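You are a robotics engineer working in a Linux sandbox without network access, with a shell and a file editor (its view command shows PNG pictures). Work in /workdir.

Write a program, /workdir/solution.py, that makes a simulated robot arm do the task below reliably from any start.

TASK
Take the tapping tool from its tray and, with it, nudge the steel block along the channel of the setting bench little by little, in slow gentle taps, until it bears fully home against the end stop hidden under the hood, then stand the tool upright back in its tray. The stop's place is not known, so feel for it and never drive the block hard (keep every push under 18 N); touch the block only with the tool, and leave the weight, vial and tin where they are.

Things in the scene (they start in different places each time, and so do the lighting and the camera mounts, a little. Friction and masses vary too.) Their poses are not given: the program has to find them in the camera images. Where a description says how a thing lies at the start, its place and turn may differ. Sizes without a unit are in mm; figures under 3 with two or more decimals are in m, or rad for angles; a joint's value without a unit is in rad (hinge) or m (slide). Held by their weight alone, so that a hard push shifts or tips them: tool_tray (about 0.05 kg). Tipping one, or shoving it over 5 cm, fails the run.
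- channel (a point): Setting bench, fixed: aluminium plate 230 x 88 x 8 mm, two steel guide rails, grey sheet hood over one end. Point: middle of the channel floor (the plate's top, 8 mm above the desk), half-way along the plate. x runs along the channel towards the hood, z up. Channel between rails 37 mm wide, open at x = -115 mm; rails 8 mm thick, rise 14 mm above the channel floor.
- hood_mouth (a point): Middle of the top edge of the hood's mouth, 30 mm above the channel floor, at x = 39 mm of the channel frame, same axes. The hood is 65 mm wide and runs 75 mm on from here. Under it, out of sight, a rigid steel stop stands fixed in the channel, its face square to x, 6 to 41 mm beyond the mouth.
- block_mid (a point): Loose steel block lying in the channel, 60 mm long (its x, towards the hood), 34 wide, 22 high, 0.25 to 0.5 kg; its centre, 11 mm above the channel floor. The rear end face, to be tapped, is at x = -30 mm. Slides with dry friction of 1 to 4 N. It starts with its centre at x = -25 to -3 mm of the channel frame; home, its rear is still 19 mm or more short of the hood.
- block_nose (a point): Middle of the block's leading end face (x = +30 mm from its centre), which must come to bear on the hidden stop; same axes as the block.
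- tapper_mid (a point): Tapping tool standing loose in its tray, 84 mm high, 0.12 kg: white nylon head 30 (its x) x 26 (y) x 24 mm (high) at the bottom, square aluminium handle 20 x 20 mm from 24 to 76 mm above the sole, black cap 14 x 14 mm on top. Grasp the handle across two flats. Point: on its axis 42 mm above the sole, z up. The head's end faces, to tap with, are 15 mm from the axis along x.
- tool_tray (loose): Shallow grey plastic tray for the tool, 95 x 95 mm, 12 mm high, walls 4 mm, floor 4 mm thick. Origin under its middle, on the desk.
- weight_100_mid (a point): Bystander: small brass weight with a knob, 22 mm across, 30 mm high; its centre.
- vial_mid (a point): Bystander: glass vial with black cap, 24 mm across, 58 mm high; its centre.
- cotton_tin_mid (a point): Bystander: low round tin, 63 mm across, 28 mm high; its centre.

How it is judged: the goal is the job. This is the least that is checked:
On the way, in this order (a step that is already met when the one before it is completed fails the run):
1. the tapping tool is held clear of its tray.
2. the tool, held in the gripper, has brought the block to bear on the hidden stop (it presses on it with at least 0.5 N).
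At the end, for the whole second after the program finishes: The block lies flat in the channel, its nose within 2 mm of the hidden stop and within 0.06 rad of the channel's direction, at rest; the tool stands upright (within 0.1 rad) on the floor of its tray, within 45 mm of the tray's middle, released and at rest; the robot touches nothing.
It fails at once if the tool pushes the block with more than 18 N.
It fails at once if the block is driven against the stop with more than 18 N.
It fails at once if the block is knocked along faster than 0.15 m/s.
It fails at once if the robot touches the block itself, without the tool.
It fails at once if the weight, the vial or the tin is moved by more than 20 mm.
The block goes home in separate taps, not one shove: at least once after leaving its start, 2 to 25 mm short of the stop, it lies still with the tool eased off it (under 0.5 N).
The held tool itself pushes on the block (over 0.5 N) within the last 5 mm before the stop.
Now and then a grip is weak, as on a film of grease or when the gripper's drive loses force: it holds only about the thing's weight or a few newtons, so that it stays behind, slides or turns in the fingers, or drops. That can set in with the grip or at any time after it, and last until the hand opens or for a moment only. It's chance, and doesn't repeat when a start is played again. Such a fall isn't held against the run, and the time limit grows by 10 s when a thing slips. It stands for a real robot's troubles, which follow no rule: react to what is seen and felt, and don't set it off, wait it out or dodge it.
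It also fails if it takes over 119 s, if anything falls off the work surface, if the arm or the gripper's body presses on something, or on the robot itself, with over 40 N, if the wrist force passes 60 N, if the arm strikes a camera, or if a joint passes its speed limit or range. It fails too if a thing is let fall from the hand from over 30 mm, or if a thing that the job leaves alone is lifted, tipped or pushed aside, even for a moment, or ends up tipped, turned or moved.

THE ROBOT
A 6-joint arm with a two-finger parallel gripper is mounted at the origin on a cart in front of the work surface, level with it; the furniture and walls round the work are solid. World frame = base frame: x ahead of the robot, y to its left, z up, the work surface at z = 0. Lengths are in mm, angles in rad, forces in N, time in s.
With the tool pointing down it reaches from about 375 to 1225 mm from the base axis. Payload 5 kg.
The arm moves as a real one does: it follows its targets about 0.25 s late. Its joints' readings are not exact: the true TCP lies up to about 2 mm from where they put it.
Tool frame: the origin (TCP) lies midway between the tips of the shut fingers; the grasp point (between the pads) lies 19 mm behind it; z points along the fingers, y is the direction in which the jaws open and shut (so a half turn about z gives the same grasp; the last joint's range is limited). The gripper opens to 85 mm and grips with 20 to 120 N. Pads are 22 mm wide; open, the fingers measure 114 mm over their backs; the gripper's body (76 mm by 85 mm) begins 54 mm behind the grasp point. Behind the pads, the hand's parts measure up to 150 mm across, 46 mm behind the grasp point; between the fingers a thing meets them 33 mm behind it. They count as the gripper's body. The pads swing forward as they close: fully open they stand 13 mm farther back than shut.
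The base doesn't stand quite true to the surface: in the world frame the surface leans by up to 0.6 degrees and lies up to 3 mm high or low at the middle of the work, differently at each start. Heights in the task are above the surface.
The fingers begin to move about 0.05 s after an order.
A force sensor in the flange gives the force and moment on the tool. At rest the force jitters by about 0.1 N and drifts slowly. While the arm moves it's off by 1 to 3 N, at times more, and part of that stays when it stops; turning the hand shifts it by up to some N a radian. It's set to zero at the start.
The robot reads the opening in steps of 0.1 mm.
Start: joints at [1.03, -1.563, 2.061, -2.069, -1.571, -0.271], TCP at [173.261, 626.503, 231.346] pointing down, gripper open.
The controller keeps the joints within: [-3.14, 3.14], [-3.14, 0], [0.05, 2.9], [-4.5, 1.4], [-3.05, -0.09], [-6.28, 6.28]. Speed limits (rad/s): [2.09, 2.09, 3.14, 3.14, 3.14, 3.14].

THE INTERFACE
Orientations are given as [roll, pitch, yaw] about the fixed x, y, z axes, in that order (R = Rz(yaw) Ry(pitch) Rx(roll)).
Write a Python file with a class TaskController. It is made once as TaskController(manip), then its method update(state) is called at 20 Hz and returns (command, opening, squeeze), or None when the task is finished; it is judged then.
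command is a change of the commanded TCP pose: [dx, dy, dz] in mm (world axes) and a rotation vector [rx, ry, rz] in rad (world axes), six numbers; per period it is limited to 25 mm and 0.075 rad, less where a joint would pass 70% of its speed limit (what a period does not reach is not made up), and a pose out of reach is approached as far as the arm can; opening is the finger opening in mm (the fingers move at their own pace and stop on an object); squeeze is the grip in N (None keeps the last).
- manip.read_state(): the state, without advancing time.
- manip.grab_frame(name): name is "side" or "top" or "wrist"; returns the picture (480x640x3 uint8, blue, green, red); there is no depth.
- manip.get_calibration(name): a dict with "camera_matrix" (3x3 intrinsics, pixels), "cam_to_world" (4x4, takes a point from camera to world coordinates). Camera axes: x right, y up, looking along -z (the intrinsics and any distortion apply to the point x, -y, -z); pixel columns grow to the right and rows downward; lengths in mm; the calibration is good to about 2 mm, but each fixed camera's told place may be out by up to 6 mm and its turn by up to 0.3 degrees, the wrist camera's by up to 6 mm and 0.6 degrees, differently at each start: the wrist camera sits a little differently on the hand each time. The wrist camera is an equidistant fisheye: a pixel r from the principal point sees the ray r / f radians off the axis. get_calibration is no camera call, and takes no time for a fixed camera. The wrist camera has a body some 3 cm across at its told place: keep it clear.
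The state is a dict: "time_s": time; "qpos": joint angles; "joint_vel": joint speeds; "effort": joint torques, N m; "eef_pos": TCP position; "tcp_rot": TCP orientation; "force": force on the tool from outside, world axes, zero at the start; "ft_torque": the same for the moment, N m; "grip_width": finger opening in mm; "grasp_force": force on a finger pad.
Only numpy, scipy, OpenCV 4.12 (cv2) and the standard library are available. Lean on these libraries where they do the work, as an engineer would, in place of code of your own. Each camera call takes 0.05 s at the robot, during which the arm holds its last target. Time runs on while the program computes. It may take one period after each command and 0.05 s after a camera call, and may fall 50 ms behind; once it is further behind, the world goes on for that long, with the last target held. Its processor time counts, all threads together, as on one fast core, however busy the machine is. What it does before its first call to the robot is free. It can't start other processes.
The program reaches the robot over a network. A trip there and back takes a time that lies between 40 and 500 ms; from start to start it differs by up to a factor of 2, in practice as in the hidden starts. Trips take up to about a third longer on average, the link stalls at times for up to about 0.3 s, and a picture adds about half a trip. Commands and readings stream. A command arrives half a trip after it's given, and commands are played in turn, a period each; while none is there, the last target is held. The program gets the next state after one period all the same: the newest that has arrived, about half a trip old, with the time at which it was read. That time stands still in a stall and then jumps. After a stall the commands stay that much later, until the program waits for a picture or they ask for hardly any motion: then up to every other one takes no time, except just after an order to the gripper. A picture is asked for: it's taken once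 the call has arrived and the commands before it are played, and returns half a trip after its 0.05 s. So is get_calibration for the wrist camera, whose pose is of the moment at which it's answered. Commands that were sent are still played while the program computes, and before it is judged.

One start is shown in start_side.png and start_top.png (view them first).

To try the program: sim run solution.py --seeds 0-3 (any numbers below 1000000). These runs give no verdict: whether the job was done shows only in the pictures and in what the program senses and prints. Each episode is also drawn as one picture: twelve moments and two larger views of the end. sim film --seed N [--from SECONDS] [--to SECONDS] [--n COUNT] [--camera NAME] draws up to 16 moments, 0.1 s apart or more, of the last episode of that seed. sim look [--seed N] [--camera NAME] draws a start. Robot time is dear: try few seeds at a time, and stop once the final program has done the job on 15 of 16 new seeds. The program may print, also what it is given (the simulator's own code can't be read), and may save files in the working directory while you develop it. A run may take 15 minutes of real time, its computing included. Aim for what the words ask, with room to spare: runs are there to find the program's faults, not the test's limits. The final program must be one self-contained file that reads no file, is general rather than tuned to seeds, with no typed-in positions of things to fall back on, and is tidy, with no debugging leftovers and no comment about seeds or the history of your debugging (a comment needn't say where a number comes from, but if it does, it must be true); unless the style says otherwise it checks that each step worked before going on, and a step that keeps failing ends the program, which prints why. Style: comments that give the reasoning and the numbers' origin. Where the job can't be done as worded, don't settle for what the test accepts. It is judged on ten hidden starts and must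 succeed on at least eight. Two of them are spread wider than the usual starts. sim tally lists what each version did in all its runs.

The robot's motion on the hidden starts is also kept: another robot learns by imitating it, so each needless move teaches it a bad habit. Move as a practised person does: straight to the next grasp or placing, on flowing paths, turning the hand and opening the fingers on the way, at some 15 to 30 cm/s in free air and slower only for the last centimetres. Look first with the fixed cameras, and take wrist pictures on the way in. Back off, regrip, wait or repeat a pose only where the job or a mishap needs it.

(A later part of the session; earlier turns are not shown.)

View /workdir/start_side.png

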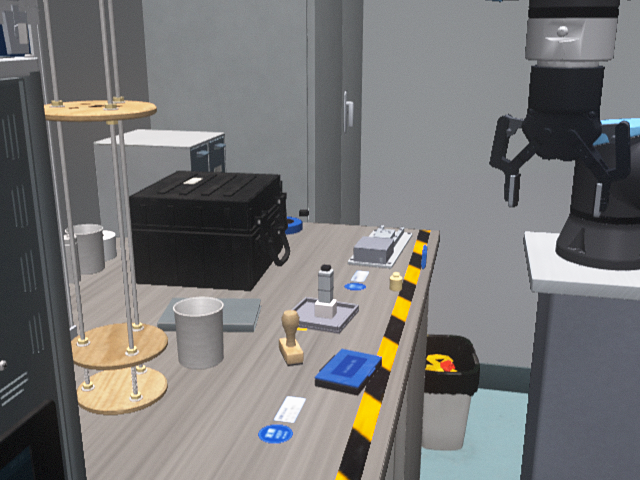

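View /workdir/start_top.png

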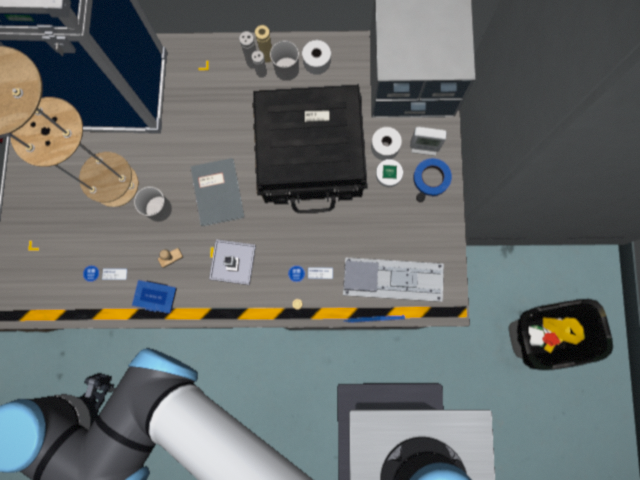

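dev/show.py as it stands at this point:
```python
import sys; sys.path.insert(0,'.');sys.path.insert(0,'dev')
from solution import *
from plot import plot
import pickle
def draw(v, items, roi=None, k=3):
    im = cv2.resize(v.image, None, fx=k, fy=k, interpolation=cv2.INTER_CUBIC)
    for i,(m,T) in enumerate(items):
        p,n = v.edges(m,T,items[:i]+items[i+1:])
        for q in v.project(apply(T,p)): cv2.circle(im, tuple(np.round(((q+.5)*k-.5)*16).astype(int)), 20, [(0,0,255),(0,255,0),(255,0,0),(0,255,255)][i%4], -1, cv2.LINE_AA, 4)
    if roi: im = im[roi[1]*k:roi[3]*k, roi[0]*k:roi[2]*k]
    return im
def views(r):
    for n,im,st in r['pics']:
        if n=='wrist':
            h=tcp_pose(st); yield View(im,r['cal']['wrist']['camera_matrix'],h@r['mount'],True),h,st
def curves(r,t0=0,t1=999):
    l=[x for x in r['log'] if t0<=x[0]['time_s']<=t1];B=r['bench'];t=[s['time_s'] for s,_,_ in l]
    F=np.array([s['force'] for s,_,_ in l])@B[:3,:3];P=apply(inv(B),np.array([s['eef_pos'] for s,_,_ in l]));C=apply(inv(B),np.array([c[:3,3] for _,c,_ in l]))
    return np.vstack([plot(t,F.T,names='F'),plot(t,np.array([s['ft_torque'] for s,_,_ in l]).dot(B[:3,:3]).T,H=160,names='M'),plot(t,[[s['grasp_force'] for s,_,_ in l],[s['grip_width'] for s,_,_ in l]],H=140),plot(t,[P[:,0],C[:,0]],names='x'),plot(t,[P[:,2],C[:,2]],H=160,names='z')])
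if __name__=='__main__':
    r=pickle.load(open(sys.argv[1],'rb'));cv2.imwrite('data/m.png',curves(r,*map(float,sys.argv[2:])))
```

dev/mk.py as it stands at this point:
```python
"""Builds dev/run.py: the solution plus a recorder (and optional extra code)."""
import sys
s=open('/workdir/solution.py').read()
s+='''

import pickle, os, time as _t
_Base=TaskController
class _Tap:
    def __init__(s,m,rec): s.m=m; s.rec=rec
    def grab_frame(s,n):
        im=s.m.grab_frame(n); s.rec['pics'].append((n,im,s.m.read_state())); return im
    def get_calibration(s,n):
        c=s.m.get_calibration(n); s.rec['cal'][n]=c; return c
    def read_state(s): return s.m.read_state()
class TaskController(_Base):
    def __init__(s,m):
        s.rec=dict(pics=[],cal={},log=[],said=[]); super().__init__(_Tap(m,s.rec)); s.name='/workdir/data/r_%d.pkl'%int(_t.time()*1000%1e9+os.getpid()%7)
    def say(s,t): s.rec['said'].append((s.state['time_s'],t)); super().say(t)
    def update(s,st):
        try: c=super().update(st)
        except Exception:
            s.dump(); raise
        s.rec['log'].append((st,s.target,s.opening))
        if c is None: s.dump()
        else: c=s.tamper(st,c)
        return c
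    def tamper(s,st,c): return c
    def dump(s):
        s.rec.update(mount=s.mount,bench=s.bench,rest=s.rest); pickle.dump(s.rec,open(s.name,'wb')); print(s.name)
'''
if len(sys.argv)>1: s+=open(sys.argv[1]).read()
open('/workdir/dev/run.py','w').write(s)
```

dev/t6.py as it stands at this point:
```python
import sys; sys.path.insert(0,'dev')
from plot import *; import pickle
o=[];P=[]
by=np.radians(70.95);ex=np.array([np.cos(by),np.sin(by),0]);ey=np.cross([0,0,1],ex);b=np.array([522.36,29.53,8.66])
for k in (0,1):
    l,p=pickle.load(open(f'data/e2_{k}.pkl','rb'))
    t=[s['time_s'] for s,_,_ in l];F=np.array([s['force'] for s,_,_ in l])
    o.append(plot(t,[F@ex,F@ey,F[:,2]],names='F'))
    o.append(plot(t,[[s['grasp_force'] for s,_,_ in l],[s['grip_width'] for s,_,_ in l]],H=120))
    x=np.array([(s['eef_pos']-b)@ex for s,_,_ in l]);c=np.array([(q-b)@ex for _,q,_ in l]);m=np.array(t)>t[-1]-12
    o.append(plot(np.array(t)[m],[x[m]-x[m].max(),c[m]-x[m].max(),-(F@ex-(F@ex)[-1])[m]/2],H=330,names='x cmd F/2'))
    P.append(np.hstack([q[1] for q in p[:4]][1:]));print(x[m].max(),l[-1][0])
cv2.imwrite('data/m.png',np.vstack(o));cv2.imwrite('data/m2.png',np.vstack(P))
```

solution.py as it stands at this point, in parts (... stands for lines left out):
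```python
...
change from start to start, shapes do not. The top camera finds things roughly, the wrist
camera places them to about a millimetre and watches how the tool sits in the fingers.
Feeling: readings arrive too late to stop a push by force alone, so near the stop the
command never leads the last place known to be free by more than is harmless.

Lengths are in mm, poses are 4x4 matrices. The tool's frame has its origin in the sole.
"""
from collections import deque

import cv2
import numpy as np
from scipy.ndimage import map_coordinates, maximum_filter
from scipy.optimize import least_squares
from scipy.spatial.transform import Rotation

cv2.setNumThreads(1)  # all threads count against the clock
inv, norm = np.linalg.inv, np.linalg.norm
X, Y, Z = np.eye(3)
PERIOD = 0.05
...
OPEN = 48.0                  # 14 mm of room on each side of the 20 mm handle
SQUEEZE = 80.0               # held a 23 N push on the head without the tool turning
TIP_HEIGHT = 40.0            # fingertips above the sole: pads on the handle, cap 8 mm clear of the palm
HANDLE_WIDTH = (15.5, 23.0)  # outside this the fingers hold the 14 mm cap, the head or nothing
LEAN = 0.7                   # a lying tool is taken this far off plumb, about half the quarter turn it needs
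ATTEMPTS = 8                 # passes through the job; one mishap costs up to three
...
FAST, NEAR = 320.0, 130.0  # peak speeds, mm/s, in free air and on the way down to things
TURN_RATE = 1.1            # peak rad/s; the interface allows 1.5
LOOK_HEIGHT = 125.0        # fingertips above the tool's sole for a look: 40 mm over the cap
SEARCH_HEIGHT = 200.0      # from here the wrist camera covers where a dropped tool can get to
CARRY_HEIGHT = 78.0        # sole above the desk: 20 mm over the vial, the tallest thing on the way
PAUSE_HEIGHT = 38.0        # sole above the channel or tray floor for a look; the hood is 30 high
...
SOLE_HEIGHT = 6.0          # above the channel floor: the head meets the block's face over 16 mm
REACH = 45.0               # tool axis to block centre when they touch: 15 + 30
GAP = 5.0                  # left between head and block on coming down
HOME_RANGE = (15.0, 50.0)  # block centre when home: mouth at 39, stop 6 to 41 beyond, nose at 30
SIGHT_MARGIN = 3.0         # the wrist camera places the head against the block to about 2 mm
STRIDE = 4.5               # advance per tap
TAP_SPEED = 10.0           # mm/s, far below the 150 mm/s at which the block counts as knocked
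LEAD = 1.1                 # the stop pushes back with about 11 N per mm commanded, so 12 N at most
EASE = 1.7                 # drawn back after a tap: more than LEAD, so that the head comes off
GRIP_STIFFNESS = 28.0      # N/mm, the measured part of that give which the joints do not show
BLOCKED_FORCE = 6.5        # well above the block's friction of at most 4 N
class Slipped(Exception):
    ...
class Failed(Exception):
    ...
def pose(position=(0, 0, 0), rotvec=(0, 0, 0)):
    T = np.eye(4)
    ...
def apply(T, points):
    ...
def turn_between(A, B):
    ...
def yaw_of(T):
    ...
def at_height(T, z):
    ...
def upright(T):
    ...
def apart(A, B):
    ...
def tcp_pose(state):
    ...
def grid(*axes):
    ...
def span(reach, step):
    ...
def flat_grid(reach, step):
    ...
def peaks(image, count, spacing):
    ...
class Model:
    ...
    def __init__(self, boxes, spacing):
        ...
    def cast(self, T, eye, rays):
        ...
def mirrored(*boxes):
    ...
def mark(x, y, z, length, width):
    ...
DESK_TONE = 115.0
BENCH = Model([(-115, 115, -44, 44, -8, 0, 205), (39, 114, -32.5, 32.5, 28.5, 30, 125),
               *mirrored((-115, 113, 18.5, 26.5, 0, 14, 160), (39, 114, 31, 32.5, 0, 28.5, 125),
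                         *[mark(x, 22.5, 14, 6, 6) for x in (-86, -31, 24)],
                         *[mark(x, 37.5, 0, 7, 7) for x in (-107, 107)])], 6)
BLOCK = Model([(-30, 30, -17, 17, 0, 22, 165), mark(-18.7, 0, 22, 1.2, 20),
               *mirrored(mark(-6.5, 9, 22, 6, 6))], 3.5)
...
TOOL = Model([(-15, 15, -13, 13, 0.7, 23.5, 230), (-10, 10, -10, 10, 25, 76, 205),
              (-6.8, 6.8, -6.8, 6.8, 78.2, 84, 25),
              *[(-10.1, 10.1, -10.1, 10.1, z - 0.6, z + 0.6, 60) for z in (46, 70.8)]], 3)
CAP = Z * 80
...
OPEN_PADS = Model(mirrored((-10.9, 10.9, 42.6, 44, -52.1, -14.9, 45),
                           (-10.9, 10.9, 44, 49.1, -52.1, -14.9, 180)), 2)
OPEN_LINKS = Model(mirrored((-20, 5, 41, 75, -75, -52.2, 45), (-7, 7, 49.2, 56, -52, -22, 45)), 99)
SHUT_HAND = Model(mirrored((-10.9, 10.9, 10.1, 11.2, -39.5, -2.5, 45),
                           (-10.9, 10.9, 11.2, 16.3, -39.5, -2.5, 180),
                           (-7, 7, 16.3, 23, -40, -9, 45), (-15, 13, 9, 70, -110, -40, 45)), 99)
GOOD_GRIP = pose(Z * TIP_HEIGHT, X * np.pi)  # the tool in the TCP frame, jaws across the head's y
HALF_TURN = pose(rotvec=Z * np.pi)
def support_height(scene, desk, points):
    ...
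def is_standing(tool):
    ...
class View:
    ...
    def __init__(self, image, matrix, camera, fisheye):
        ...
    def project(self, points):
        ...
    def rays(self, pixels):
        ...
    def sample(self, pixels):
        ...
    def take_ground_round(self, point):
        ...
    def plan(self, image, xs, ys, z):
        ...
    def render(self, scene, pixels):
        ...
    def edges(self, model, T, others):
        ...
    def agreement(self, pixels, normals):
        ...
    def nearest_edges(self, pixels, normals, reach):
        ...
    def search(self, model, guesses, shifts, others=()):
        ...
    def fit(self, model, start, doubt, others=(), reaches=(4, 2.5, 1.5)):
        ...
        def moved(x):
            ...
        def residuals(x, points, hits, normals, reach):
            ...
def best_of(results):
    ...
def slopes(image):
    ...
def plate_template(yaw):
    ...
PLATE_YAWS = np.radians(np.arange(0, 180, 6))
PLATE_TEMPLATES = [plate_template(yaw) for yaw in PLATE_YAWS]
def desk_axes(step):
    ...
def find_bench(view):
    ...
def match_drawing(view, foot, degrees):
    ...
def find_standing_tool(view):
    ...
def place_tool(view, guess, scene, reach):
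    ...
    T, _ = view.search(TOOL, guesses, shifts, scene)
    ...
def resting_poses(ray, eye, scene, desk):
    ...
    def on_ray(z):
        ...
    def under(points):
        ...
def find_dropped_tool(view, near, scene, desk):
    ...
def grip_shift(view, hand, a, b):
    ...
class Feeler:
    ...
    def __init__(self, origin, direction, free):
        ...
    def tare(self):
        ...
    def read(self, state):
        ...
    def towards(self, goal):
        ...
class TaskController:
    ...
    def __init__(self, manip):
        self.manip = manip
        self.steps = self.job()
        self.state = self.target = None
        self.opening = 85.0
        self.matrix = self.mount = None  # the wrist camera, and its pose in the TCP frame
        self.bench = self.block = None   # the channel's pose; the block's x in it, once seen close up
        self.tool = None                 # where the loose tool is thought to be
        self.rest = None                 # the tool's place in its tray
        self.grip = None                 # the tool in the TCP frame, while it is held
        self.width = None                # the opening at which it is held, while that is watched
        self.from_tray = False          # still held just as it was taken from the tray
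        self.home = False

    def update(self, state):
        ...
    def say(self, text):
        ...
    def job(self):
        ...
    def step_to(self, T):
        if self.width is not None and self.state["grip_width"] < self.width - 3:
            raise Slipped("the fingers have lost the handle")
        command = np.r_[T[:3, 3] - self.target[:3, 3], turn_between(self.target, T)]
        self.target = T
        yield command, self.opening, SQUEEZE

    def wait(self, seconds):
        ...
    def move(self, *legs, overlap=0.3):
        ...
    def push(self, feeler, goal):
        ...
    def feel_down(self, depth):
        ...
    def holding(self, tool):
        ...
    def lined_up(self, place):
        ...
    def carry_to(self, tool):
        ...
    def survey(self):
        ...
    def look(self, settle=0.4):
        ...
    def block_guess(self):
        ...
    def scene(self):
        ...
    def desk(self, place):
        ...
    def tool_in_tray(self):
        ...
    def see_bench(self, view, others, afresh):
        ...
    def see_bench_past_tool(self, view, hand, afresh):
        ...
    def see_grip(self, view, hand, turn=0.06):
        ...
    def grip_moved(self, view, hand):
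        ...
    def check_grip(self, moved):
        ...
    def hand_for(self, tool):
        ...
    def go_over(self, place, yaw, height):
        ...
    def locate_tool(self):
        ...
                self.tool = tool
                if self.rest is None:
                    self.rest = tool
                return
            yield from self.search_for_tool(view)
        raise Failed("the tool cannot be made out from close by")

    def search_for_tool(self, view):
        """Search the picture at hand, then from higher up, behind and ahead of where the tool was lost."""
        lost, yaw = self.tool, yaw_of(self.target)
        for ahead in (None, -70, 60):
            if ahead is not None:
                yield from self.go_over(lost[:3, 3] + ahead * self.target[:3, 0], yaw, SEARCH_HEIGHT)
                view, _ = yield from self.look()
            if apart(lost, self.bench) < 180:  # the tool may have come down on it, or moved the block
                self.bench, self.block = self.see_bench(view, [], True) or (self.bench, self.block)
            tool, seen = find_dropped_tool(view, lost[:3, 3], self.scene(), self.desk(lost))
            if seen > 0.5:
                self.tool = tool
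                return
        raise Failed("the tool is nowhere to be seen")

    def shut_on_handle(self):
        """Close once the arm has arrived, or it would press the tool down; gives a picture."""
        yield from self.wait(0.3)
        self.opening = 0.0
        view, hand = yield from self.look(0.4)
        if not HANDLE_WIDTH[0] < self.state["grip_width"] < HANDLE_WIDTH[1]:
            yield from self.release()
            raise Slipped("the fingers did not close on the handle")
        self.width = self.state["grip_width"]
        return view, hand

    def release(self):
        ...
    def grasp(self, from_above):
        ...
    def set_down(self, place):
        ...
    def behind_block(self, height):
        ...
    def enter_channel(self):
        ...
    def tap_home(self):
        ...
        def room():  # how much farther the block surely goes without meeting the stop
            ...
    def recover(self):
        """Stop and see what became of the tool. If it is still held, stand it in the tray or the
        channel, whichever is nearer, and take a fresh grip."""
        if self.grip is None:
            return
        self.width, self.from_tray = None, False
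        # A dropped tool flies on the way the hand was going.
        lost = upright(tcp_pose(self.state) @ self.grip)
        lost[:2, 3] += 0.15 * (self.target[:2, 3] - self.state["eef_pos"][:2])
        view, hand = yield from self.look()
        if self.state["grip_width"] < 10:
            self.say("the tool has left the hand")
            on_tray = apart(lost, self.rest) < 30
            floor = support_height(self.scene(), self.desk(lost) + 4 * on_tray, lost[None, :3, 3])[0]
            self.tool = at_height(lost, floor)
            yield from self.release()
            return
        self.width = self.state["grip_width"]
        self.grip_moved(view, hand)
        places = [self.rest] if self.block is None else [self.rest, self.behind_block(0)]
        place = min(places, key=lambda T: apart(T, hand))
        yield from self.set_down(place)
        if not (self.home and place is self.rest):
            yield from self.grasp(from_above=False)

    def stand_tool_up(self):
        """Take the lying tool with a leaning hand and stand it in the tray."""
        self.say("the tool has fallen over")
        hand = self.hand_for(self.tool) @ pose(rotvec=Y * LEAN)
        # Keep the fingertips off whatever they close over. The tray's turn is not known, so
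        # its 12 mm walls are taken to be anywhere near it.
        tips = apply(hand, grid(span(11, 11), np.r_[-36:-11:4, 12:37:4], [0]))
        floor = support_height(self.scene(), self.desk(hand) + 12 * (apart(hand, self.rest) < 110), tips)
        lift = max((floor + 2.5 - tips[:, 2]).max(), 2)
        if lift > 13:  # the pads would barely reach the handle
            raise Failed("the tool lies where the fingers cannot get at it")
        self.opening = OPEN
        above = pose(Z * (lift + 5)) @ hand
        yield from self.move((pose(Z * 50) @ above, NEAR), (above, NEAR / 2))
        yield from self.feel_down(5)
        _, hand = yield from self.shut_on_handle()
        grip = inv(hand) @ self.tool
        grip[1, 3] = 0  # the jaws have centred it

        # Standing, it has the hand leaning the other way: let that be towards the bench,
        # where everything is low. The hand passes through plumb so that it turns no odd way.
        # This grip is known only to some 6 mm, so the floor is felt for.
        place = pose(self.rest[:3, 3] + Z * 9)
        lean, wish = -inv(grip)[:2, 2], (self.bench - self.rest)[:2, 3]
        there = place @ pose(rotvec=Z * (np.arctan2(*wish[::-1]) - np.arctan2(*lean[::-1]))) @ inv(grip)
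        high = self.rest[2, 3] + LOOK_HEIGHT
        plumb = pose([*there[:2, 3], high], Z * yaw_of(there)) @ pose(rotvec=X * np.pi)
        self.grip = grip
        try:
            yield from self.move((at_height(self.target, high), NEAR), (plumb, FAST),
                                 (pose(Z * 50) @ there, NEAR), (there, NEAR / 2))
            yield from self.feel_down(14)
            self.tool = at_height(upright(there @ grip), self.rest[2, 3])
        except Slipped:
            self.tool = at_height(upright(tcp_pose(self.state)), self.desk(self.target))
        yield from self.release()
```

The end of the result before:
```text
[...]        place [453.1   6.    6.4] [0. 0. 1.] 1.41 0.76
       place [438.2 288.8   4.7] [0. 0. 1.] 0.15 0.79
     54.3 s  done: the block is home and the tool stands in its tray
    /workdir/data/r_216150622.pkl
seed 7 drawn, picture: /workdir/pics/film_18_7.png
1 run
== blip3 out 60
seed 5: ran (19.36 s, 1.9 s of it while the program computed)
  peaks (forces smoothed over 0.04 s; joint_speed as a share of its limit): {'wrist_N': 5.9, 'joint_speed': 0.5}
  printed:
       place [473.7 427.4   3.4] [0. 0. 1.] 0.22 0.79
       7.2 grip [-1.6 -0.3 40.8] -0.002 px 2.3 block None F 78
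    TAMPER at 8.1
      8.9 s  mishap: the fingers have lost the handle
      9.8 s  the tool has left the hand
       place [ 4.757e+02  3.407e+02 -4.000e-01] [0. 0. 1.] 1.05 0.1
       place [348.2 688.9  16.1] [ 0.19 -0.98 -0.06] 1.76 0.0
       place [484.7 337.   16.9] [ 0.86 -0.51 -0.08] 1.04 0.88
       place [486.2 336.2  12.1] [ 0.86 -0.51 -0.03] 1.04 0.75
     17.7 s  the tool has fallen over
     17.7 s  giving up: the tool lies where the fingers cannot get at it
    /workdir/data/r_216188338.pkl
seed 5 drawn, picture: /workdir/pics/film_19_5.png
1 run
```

```bash
cd /workdir; python3 - <<'E'
import sys; sys.path.insert(0,'dev')
from show import *
o=[]
for f,ks in (('216130271',(4,5,6)),('216150622',(-8,-7,-6)),('216188338',(4,5,6))):
    V=list(views(pickle.load(open(f'data/r_{f}.pkl','rb'))));row=[]
    for k in ks:
        v,h,st=V[min(k,len(V)-1)];im=v.image.copy();cv2.putText(im,'%.1f %s'%(st['time_s'],h[:3,3].round()),(5,20),0,.6,(0,0,255),2);row.append(im)
    o.append(np.hstack(row))
cv2.imwrite('data/m2.png',np.vstack(o))
E
python3 dev/show.py data/r_216150622.pkl 5 14
```

View /workdir/data/m2.png

View /workdir/data/m.png

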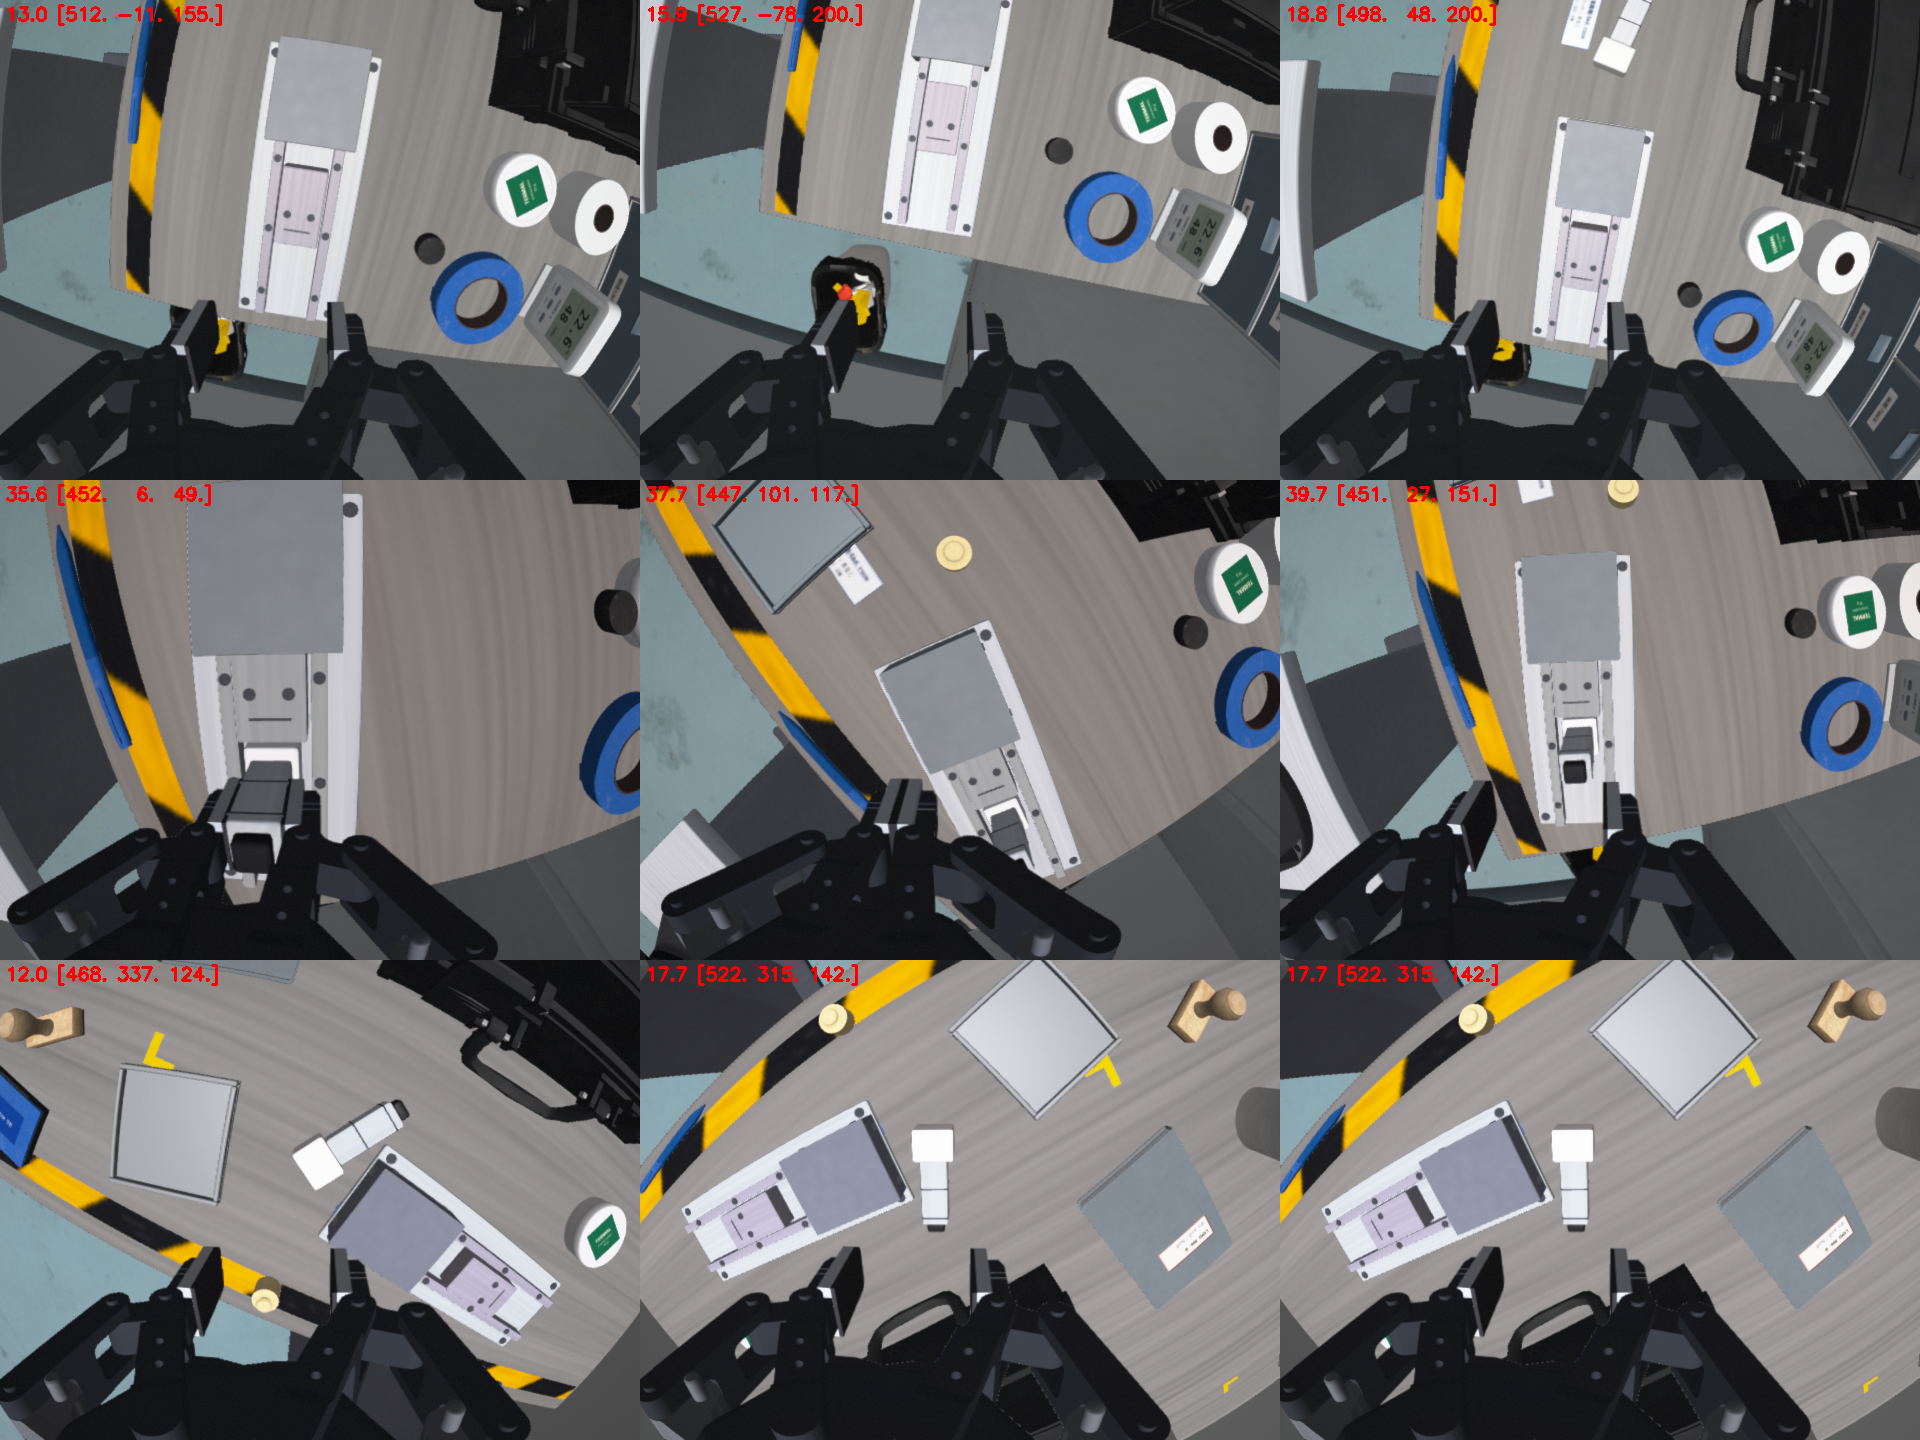

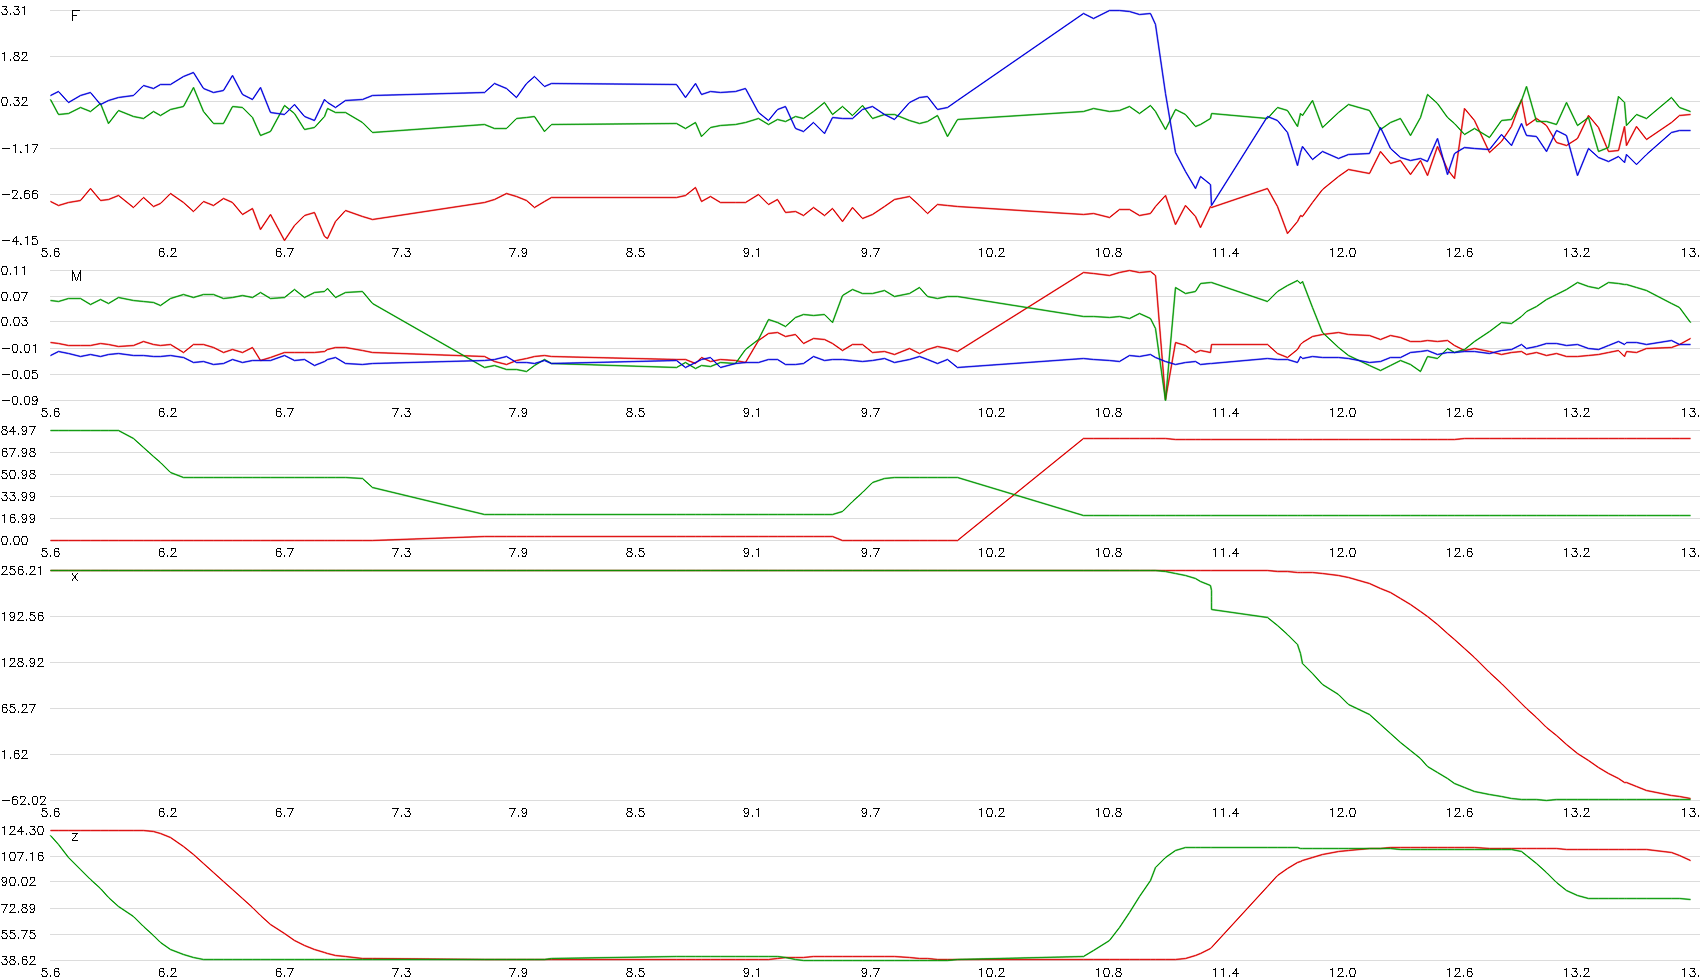

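```bash
cd /workdir; python3 - <<'E'
s=open('solution.py').read()
def rep(a,b):
    global s
    assert a in s,a
    s=s.replace(a,b)
rep('''        if self.width is not None and self.state["grip_width"] < self.width - 3:
            raise Slipped("the fingers have lost the handle")
''','''        if self.width is not None:
            # A weak grip reads up to 3 mm wider than a firm one; the cap is 6 mm narrower than the handle.
            if not -3.5 < self.state["grip_width"] - self.width < 5:
                raise Slipped("the fingers have lost the handle")
            self.last_held = tcp_pose(self.state)
''')
rep('''        self.from_tray = False ''','''        self.last_held = None            # the hand's pose at the last such reading
        self.from_tray = False ''')
rep('''        self.width = self.state["grip_width"]
        return view, hand''','''        self.width, self.last_held = self.state["grip_width"], hand
        return view, hand''')
rep('''        # A dropped tool flies on the way the hand was going.
        lost = upright(tcp_pose(self.state) @ self.grip)
        lost[:2, 3] += 0.15 * (self.target[:2, 3] - self.state["eef_pos"][:2])
''','')
rep('''            on_tray = apart(lost''','''            lost = upright(self.last_held @ self.grip)
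            on_tray = apart(lost''')
a=s.index('    def search_for_tool');b=s.index('            if apart(lost, self.bench) < 180')
s=s[:a]+'''    def search_for_tool(self, view):
        """Search the picture at hand, then from higher up: where the tool was lost, and to
        either side of there along the way between tray and bench."""
        lost, yaw = self.tool, yaw_of(self.target)
        way = (self.bench - (lost if self.rest is None else self.rest))[:3, 3]
        for along in (None, 0, 150, -150):
            if along is not None:
                # The camera's view is centred some 40 mm ahead of the fingers.
                place = lost[:3, 3] + along * way / norm(way) - 40 * self.target[:3, 0]
                yield from self.go_over(place, yaw, SEARCH_HEIGHT)
                view, _ = yield from self.look()
'''+s[b:]
a=s.index('    def stand_tool_up');b=s.index('        above = pose(Z * (lift')
s=s[:a]+'''    def lying_grasp(self):
        """The hand's pose, its opening, and how much it must be raised to keep the fingers off
        their surroundings, for the grasp along the lying handle that can go lowest."""
        options = []
        for opening, shift in product((OPEN, 34), (0, 12, 22)):
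            hand = self.hand_for(self.tool) @ pose(-X * shift, Y * LEAN)
            side = np.arange(12, opening / 2 + 15, 3)  # what a finger covers or sweeps, with 2 mm to spare
            fingers = apply(hand, grid(span(12, 6), np.r_[-side, side], [0, -15, -30]))
            # The tray's turn is not known, so its 12 mm walls are taken to be anywhere near it.
            desk = self.desk(hand) + 12 * (apart(hand, self.rest) < 110)
            lift = (support_height(self.scene(), desk, fingers) + 2 - fingers[:, 2]).max()
            options.append((hand, opening, max(lift, 2)))
        lowest = min(lift for _, _, lift in options)
        if lowest > 14:  # the pads would barely reach the handle
            raise Failed("the tool lies where the fingers cannot get at it")
        return next(option for option in options if option[2] < lowest + 2)

    def stand_tool_up(self):
        """Take the lying tool with a leaning hand and stand it in the tray."""
        self.say("the tool has fallen over")
        hand, self.opening, lift = self.lying_grasp()
'''+s[b:]
rep("from collections import deque\n","from collections import deque\nfrom itertools import product\n")
open('solution.py','w').write(s)
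E
python3 dev/mk.py dev/extra.py
t(){ echo "== $1"; echo "$1" > dev/mode.txt; sim run dev/run.py --seeds $2 | grep -v " grip \[.*px [01]\." | cut -c1-140; }
t "drop out 300" 3; t "blip3 out 60" 5;  t "drop back 150" 7
```

```text
== drop out 300
seed 3: ran (55.12 s, 2.33 s of it while the program computed)
  peaks (forces smoothed over 0.04 s; joint_speed as a share of its limit): {'wrist_N': 16.43, 'joint_speed': 0.46}
  printed:
       place [459.1 401.8  -5.4] [0. 0. 1.] 0.11 0.7
       7.5 grip [ 1.1 -0.6 37.8] -0.001 px 2.7 block None F 79
    TAMPER at 9.5
      9.9 s  mishap: the fingers have lost the handle
     10.7 s  the tool has left the hand
       place [483.7 139.1  -0.6] [0. 0. 1.] 1.99 0.05
       place [506.  175.3  11.6] [-0.52  0.85 -0.08] -1.34 0.84
       place [367.3 368.9  17.2] [ 0.94 -0.32 -0.06] 2.81 0.0
       place [505.2 179.5   3.5] [-0.52  0.85 -0.04] -1.77 0.77
     19.6 s  the tool has fallen over
       place [460.2 391.8  -2.7] [0. 0. 1.] 1.72 0.73
       37.6 grip [ 0.2 -0.3 38.2] -0.001 px 2.9 block None F 78
     53.6 s  giving up: the block does not move, though it is not home
    /workdir/data/r_216257724.pkl
seed 3 drawn, picture: /workdir/pics/film_20_3.png
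1 run
== blip3 out 60
seed 5: ran (77.43 s, 2.65 s of it while the program computed)
  peaks (forces smoothed over 0.04 s; joint_speed as a share of its limit): {'wrist_N': 17.23, 'joint_speed': 0.5}
  printed:
       place [473.6 427.4   3.3] [0. 0. 1.] 0.21 0.78
       7.3 grip [-1.5 -0.4 40.8] -0.002 px 2.3 block None F 78
    TAMPER at 8.1
      8.9 s  mishap: the fingers have lost the handle
      9.9 s  the tool has left the hand
       place [477.9 373.8   9.5] [0. 0. 1.] 0.04 0.08
       place [483.  349.9   8.9] [-0.1  -0.81  0.58] -0.13 0.83
       place [347.3 714.9  18.8] [ 0.29 -0.95 -0.07] 1.15 0.61
       place [482.2 346.4   2.6] [-0.09 -0.81  0.59] -0.13 0.87
     16.1 s  the tool has fallen over
       place [474.9 418.8   2.6] [0. 0. 1.] 3.13 0.73
     68.5 s  the block bears on the stop, 11 mm inside the hood
       place [474.9 418.3   4.2] [0. 0. 1.] 3.1 0.79
     75.8 s  done: the block is home and the tool stands in its tray
    /workdir/data/r_216292490.pkl
seed 5 drawn, picture: /workdir/pics/film_21_5.png
1 run
== drop back 150
seed 7: ran (58.24 s, 3.5 s of it while the program computed)
  peaks (forces smoothed over 0.04 s; joint_speed as a share of its limit): {'wrist_N': 11.11, 'joint_speed': 0.53}
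  printed:
       place [438.4 289.    3.4] [0. 0. 1.] 0.14 0.82
       16.2 grip [-0.3 -0.5 43.9] -0.004 px 7.8 block -3.3 F 83
     16.2 s  mishap: the tool has shifted in the fingers
     36.8 s  the block bears on the stop, 16 mm inside the hood
    TAMPER at 38.1
     38.6 s  mishap: the fingers have lost the handle
     39.6 s  the tool has left the hand
       place [448.5 101.7  41.4] [0. 0. 1.] 1.5 0.2
       place [663.2 264.2  17.5] [-0.6  -0.8  -0.06] 0.93 0.0
       place [869.6  22.1  20.3] [-0.92  0.39 -0.  ] -1.76 0.4
       place [446.2 114.9  35. ] [0. 0. 1.] 1.52 0.93
       place [847.  101.3  26.4] [-0.81 -0.58  0.06] 2.94 0.22
       place [449.5 116.5  36.1] [0. 0. 1.] 1.48 0.81
       place [438.5 288.2   4.2] [0. 0. 1.] 0.19 0.79
     56.6 s  done: the block is home and the tool stands in its tray
    /workdir/data/r_216342546.pkl
seed 7 drawn, picture: /workdir/pics/film_22_7.png
1 run
```

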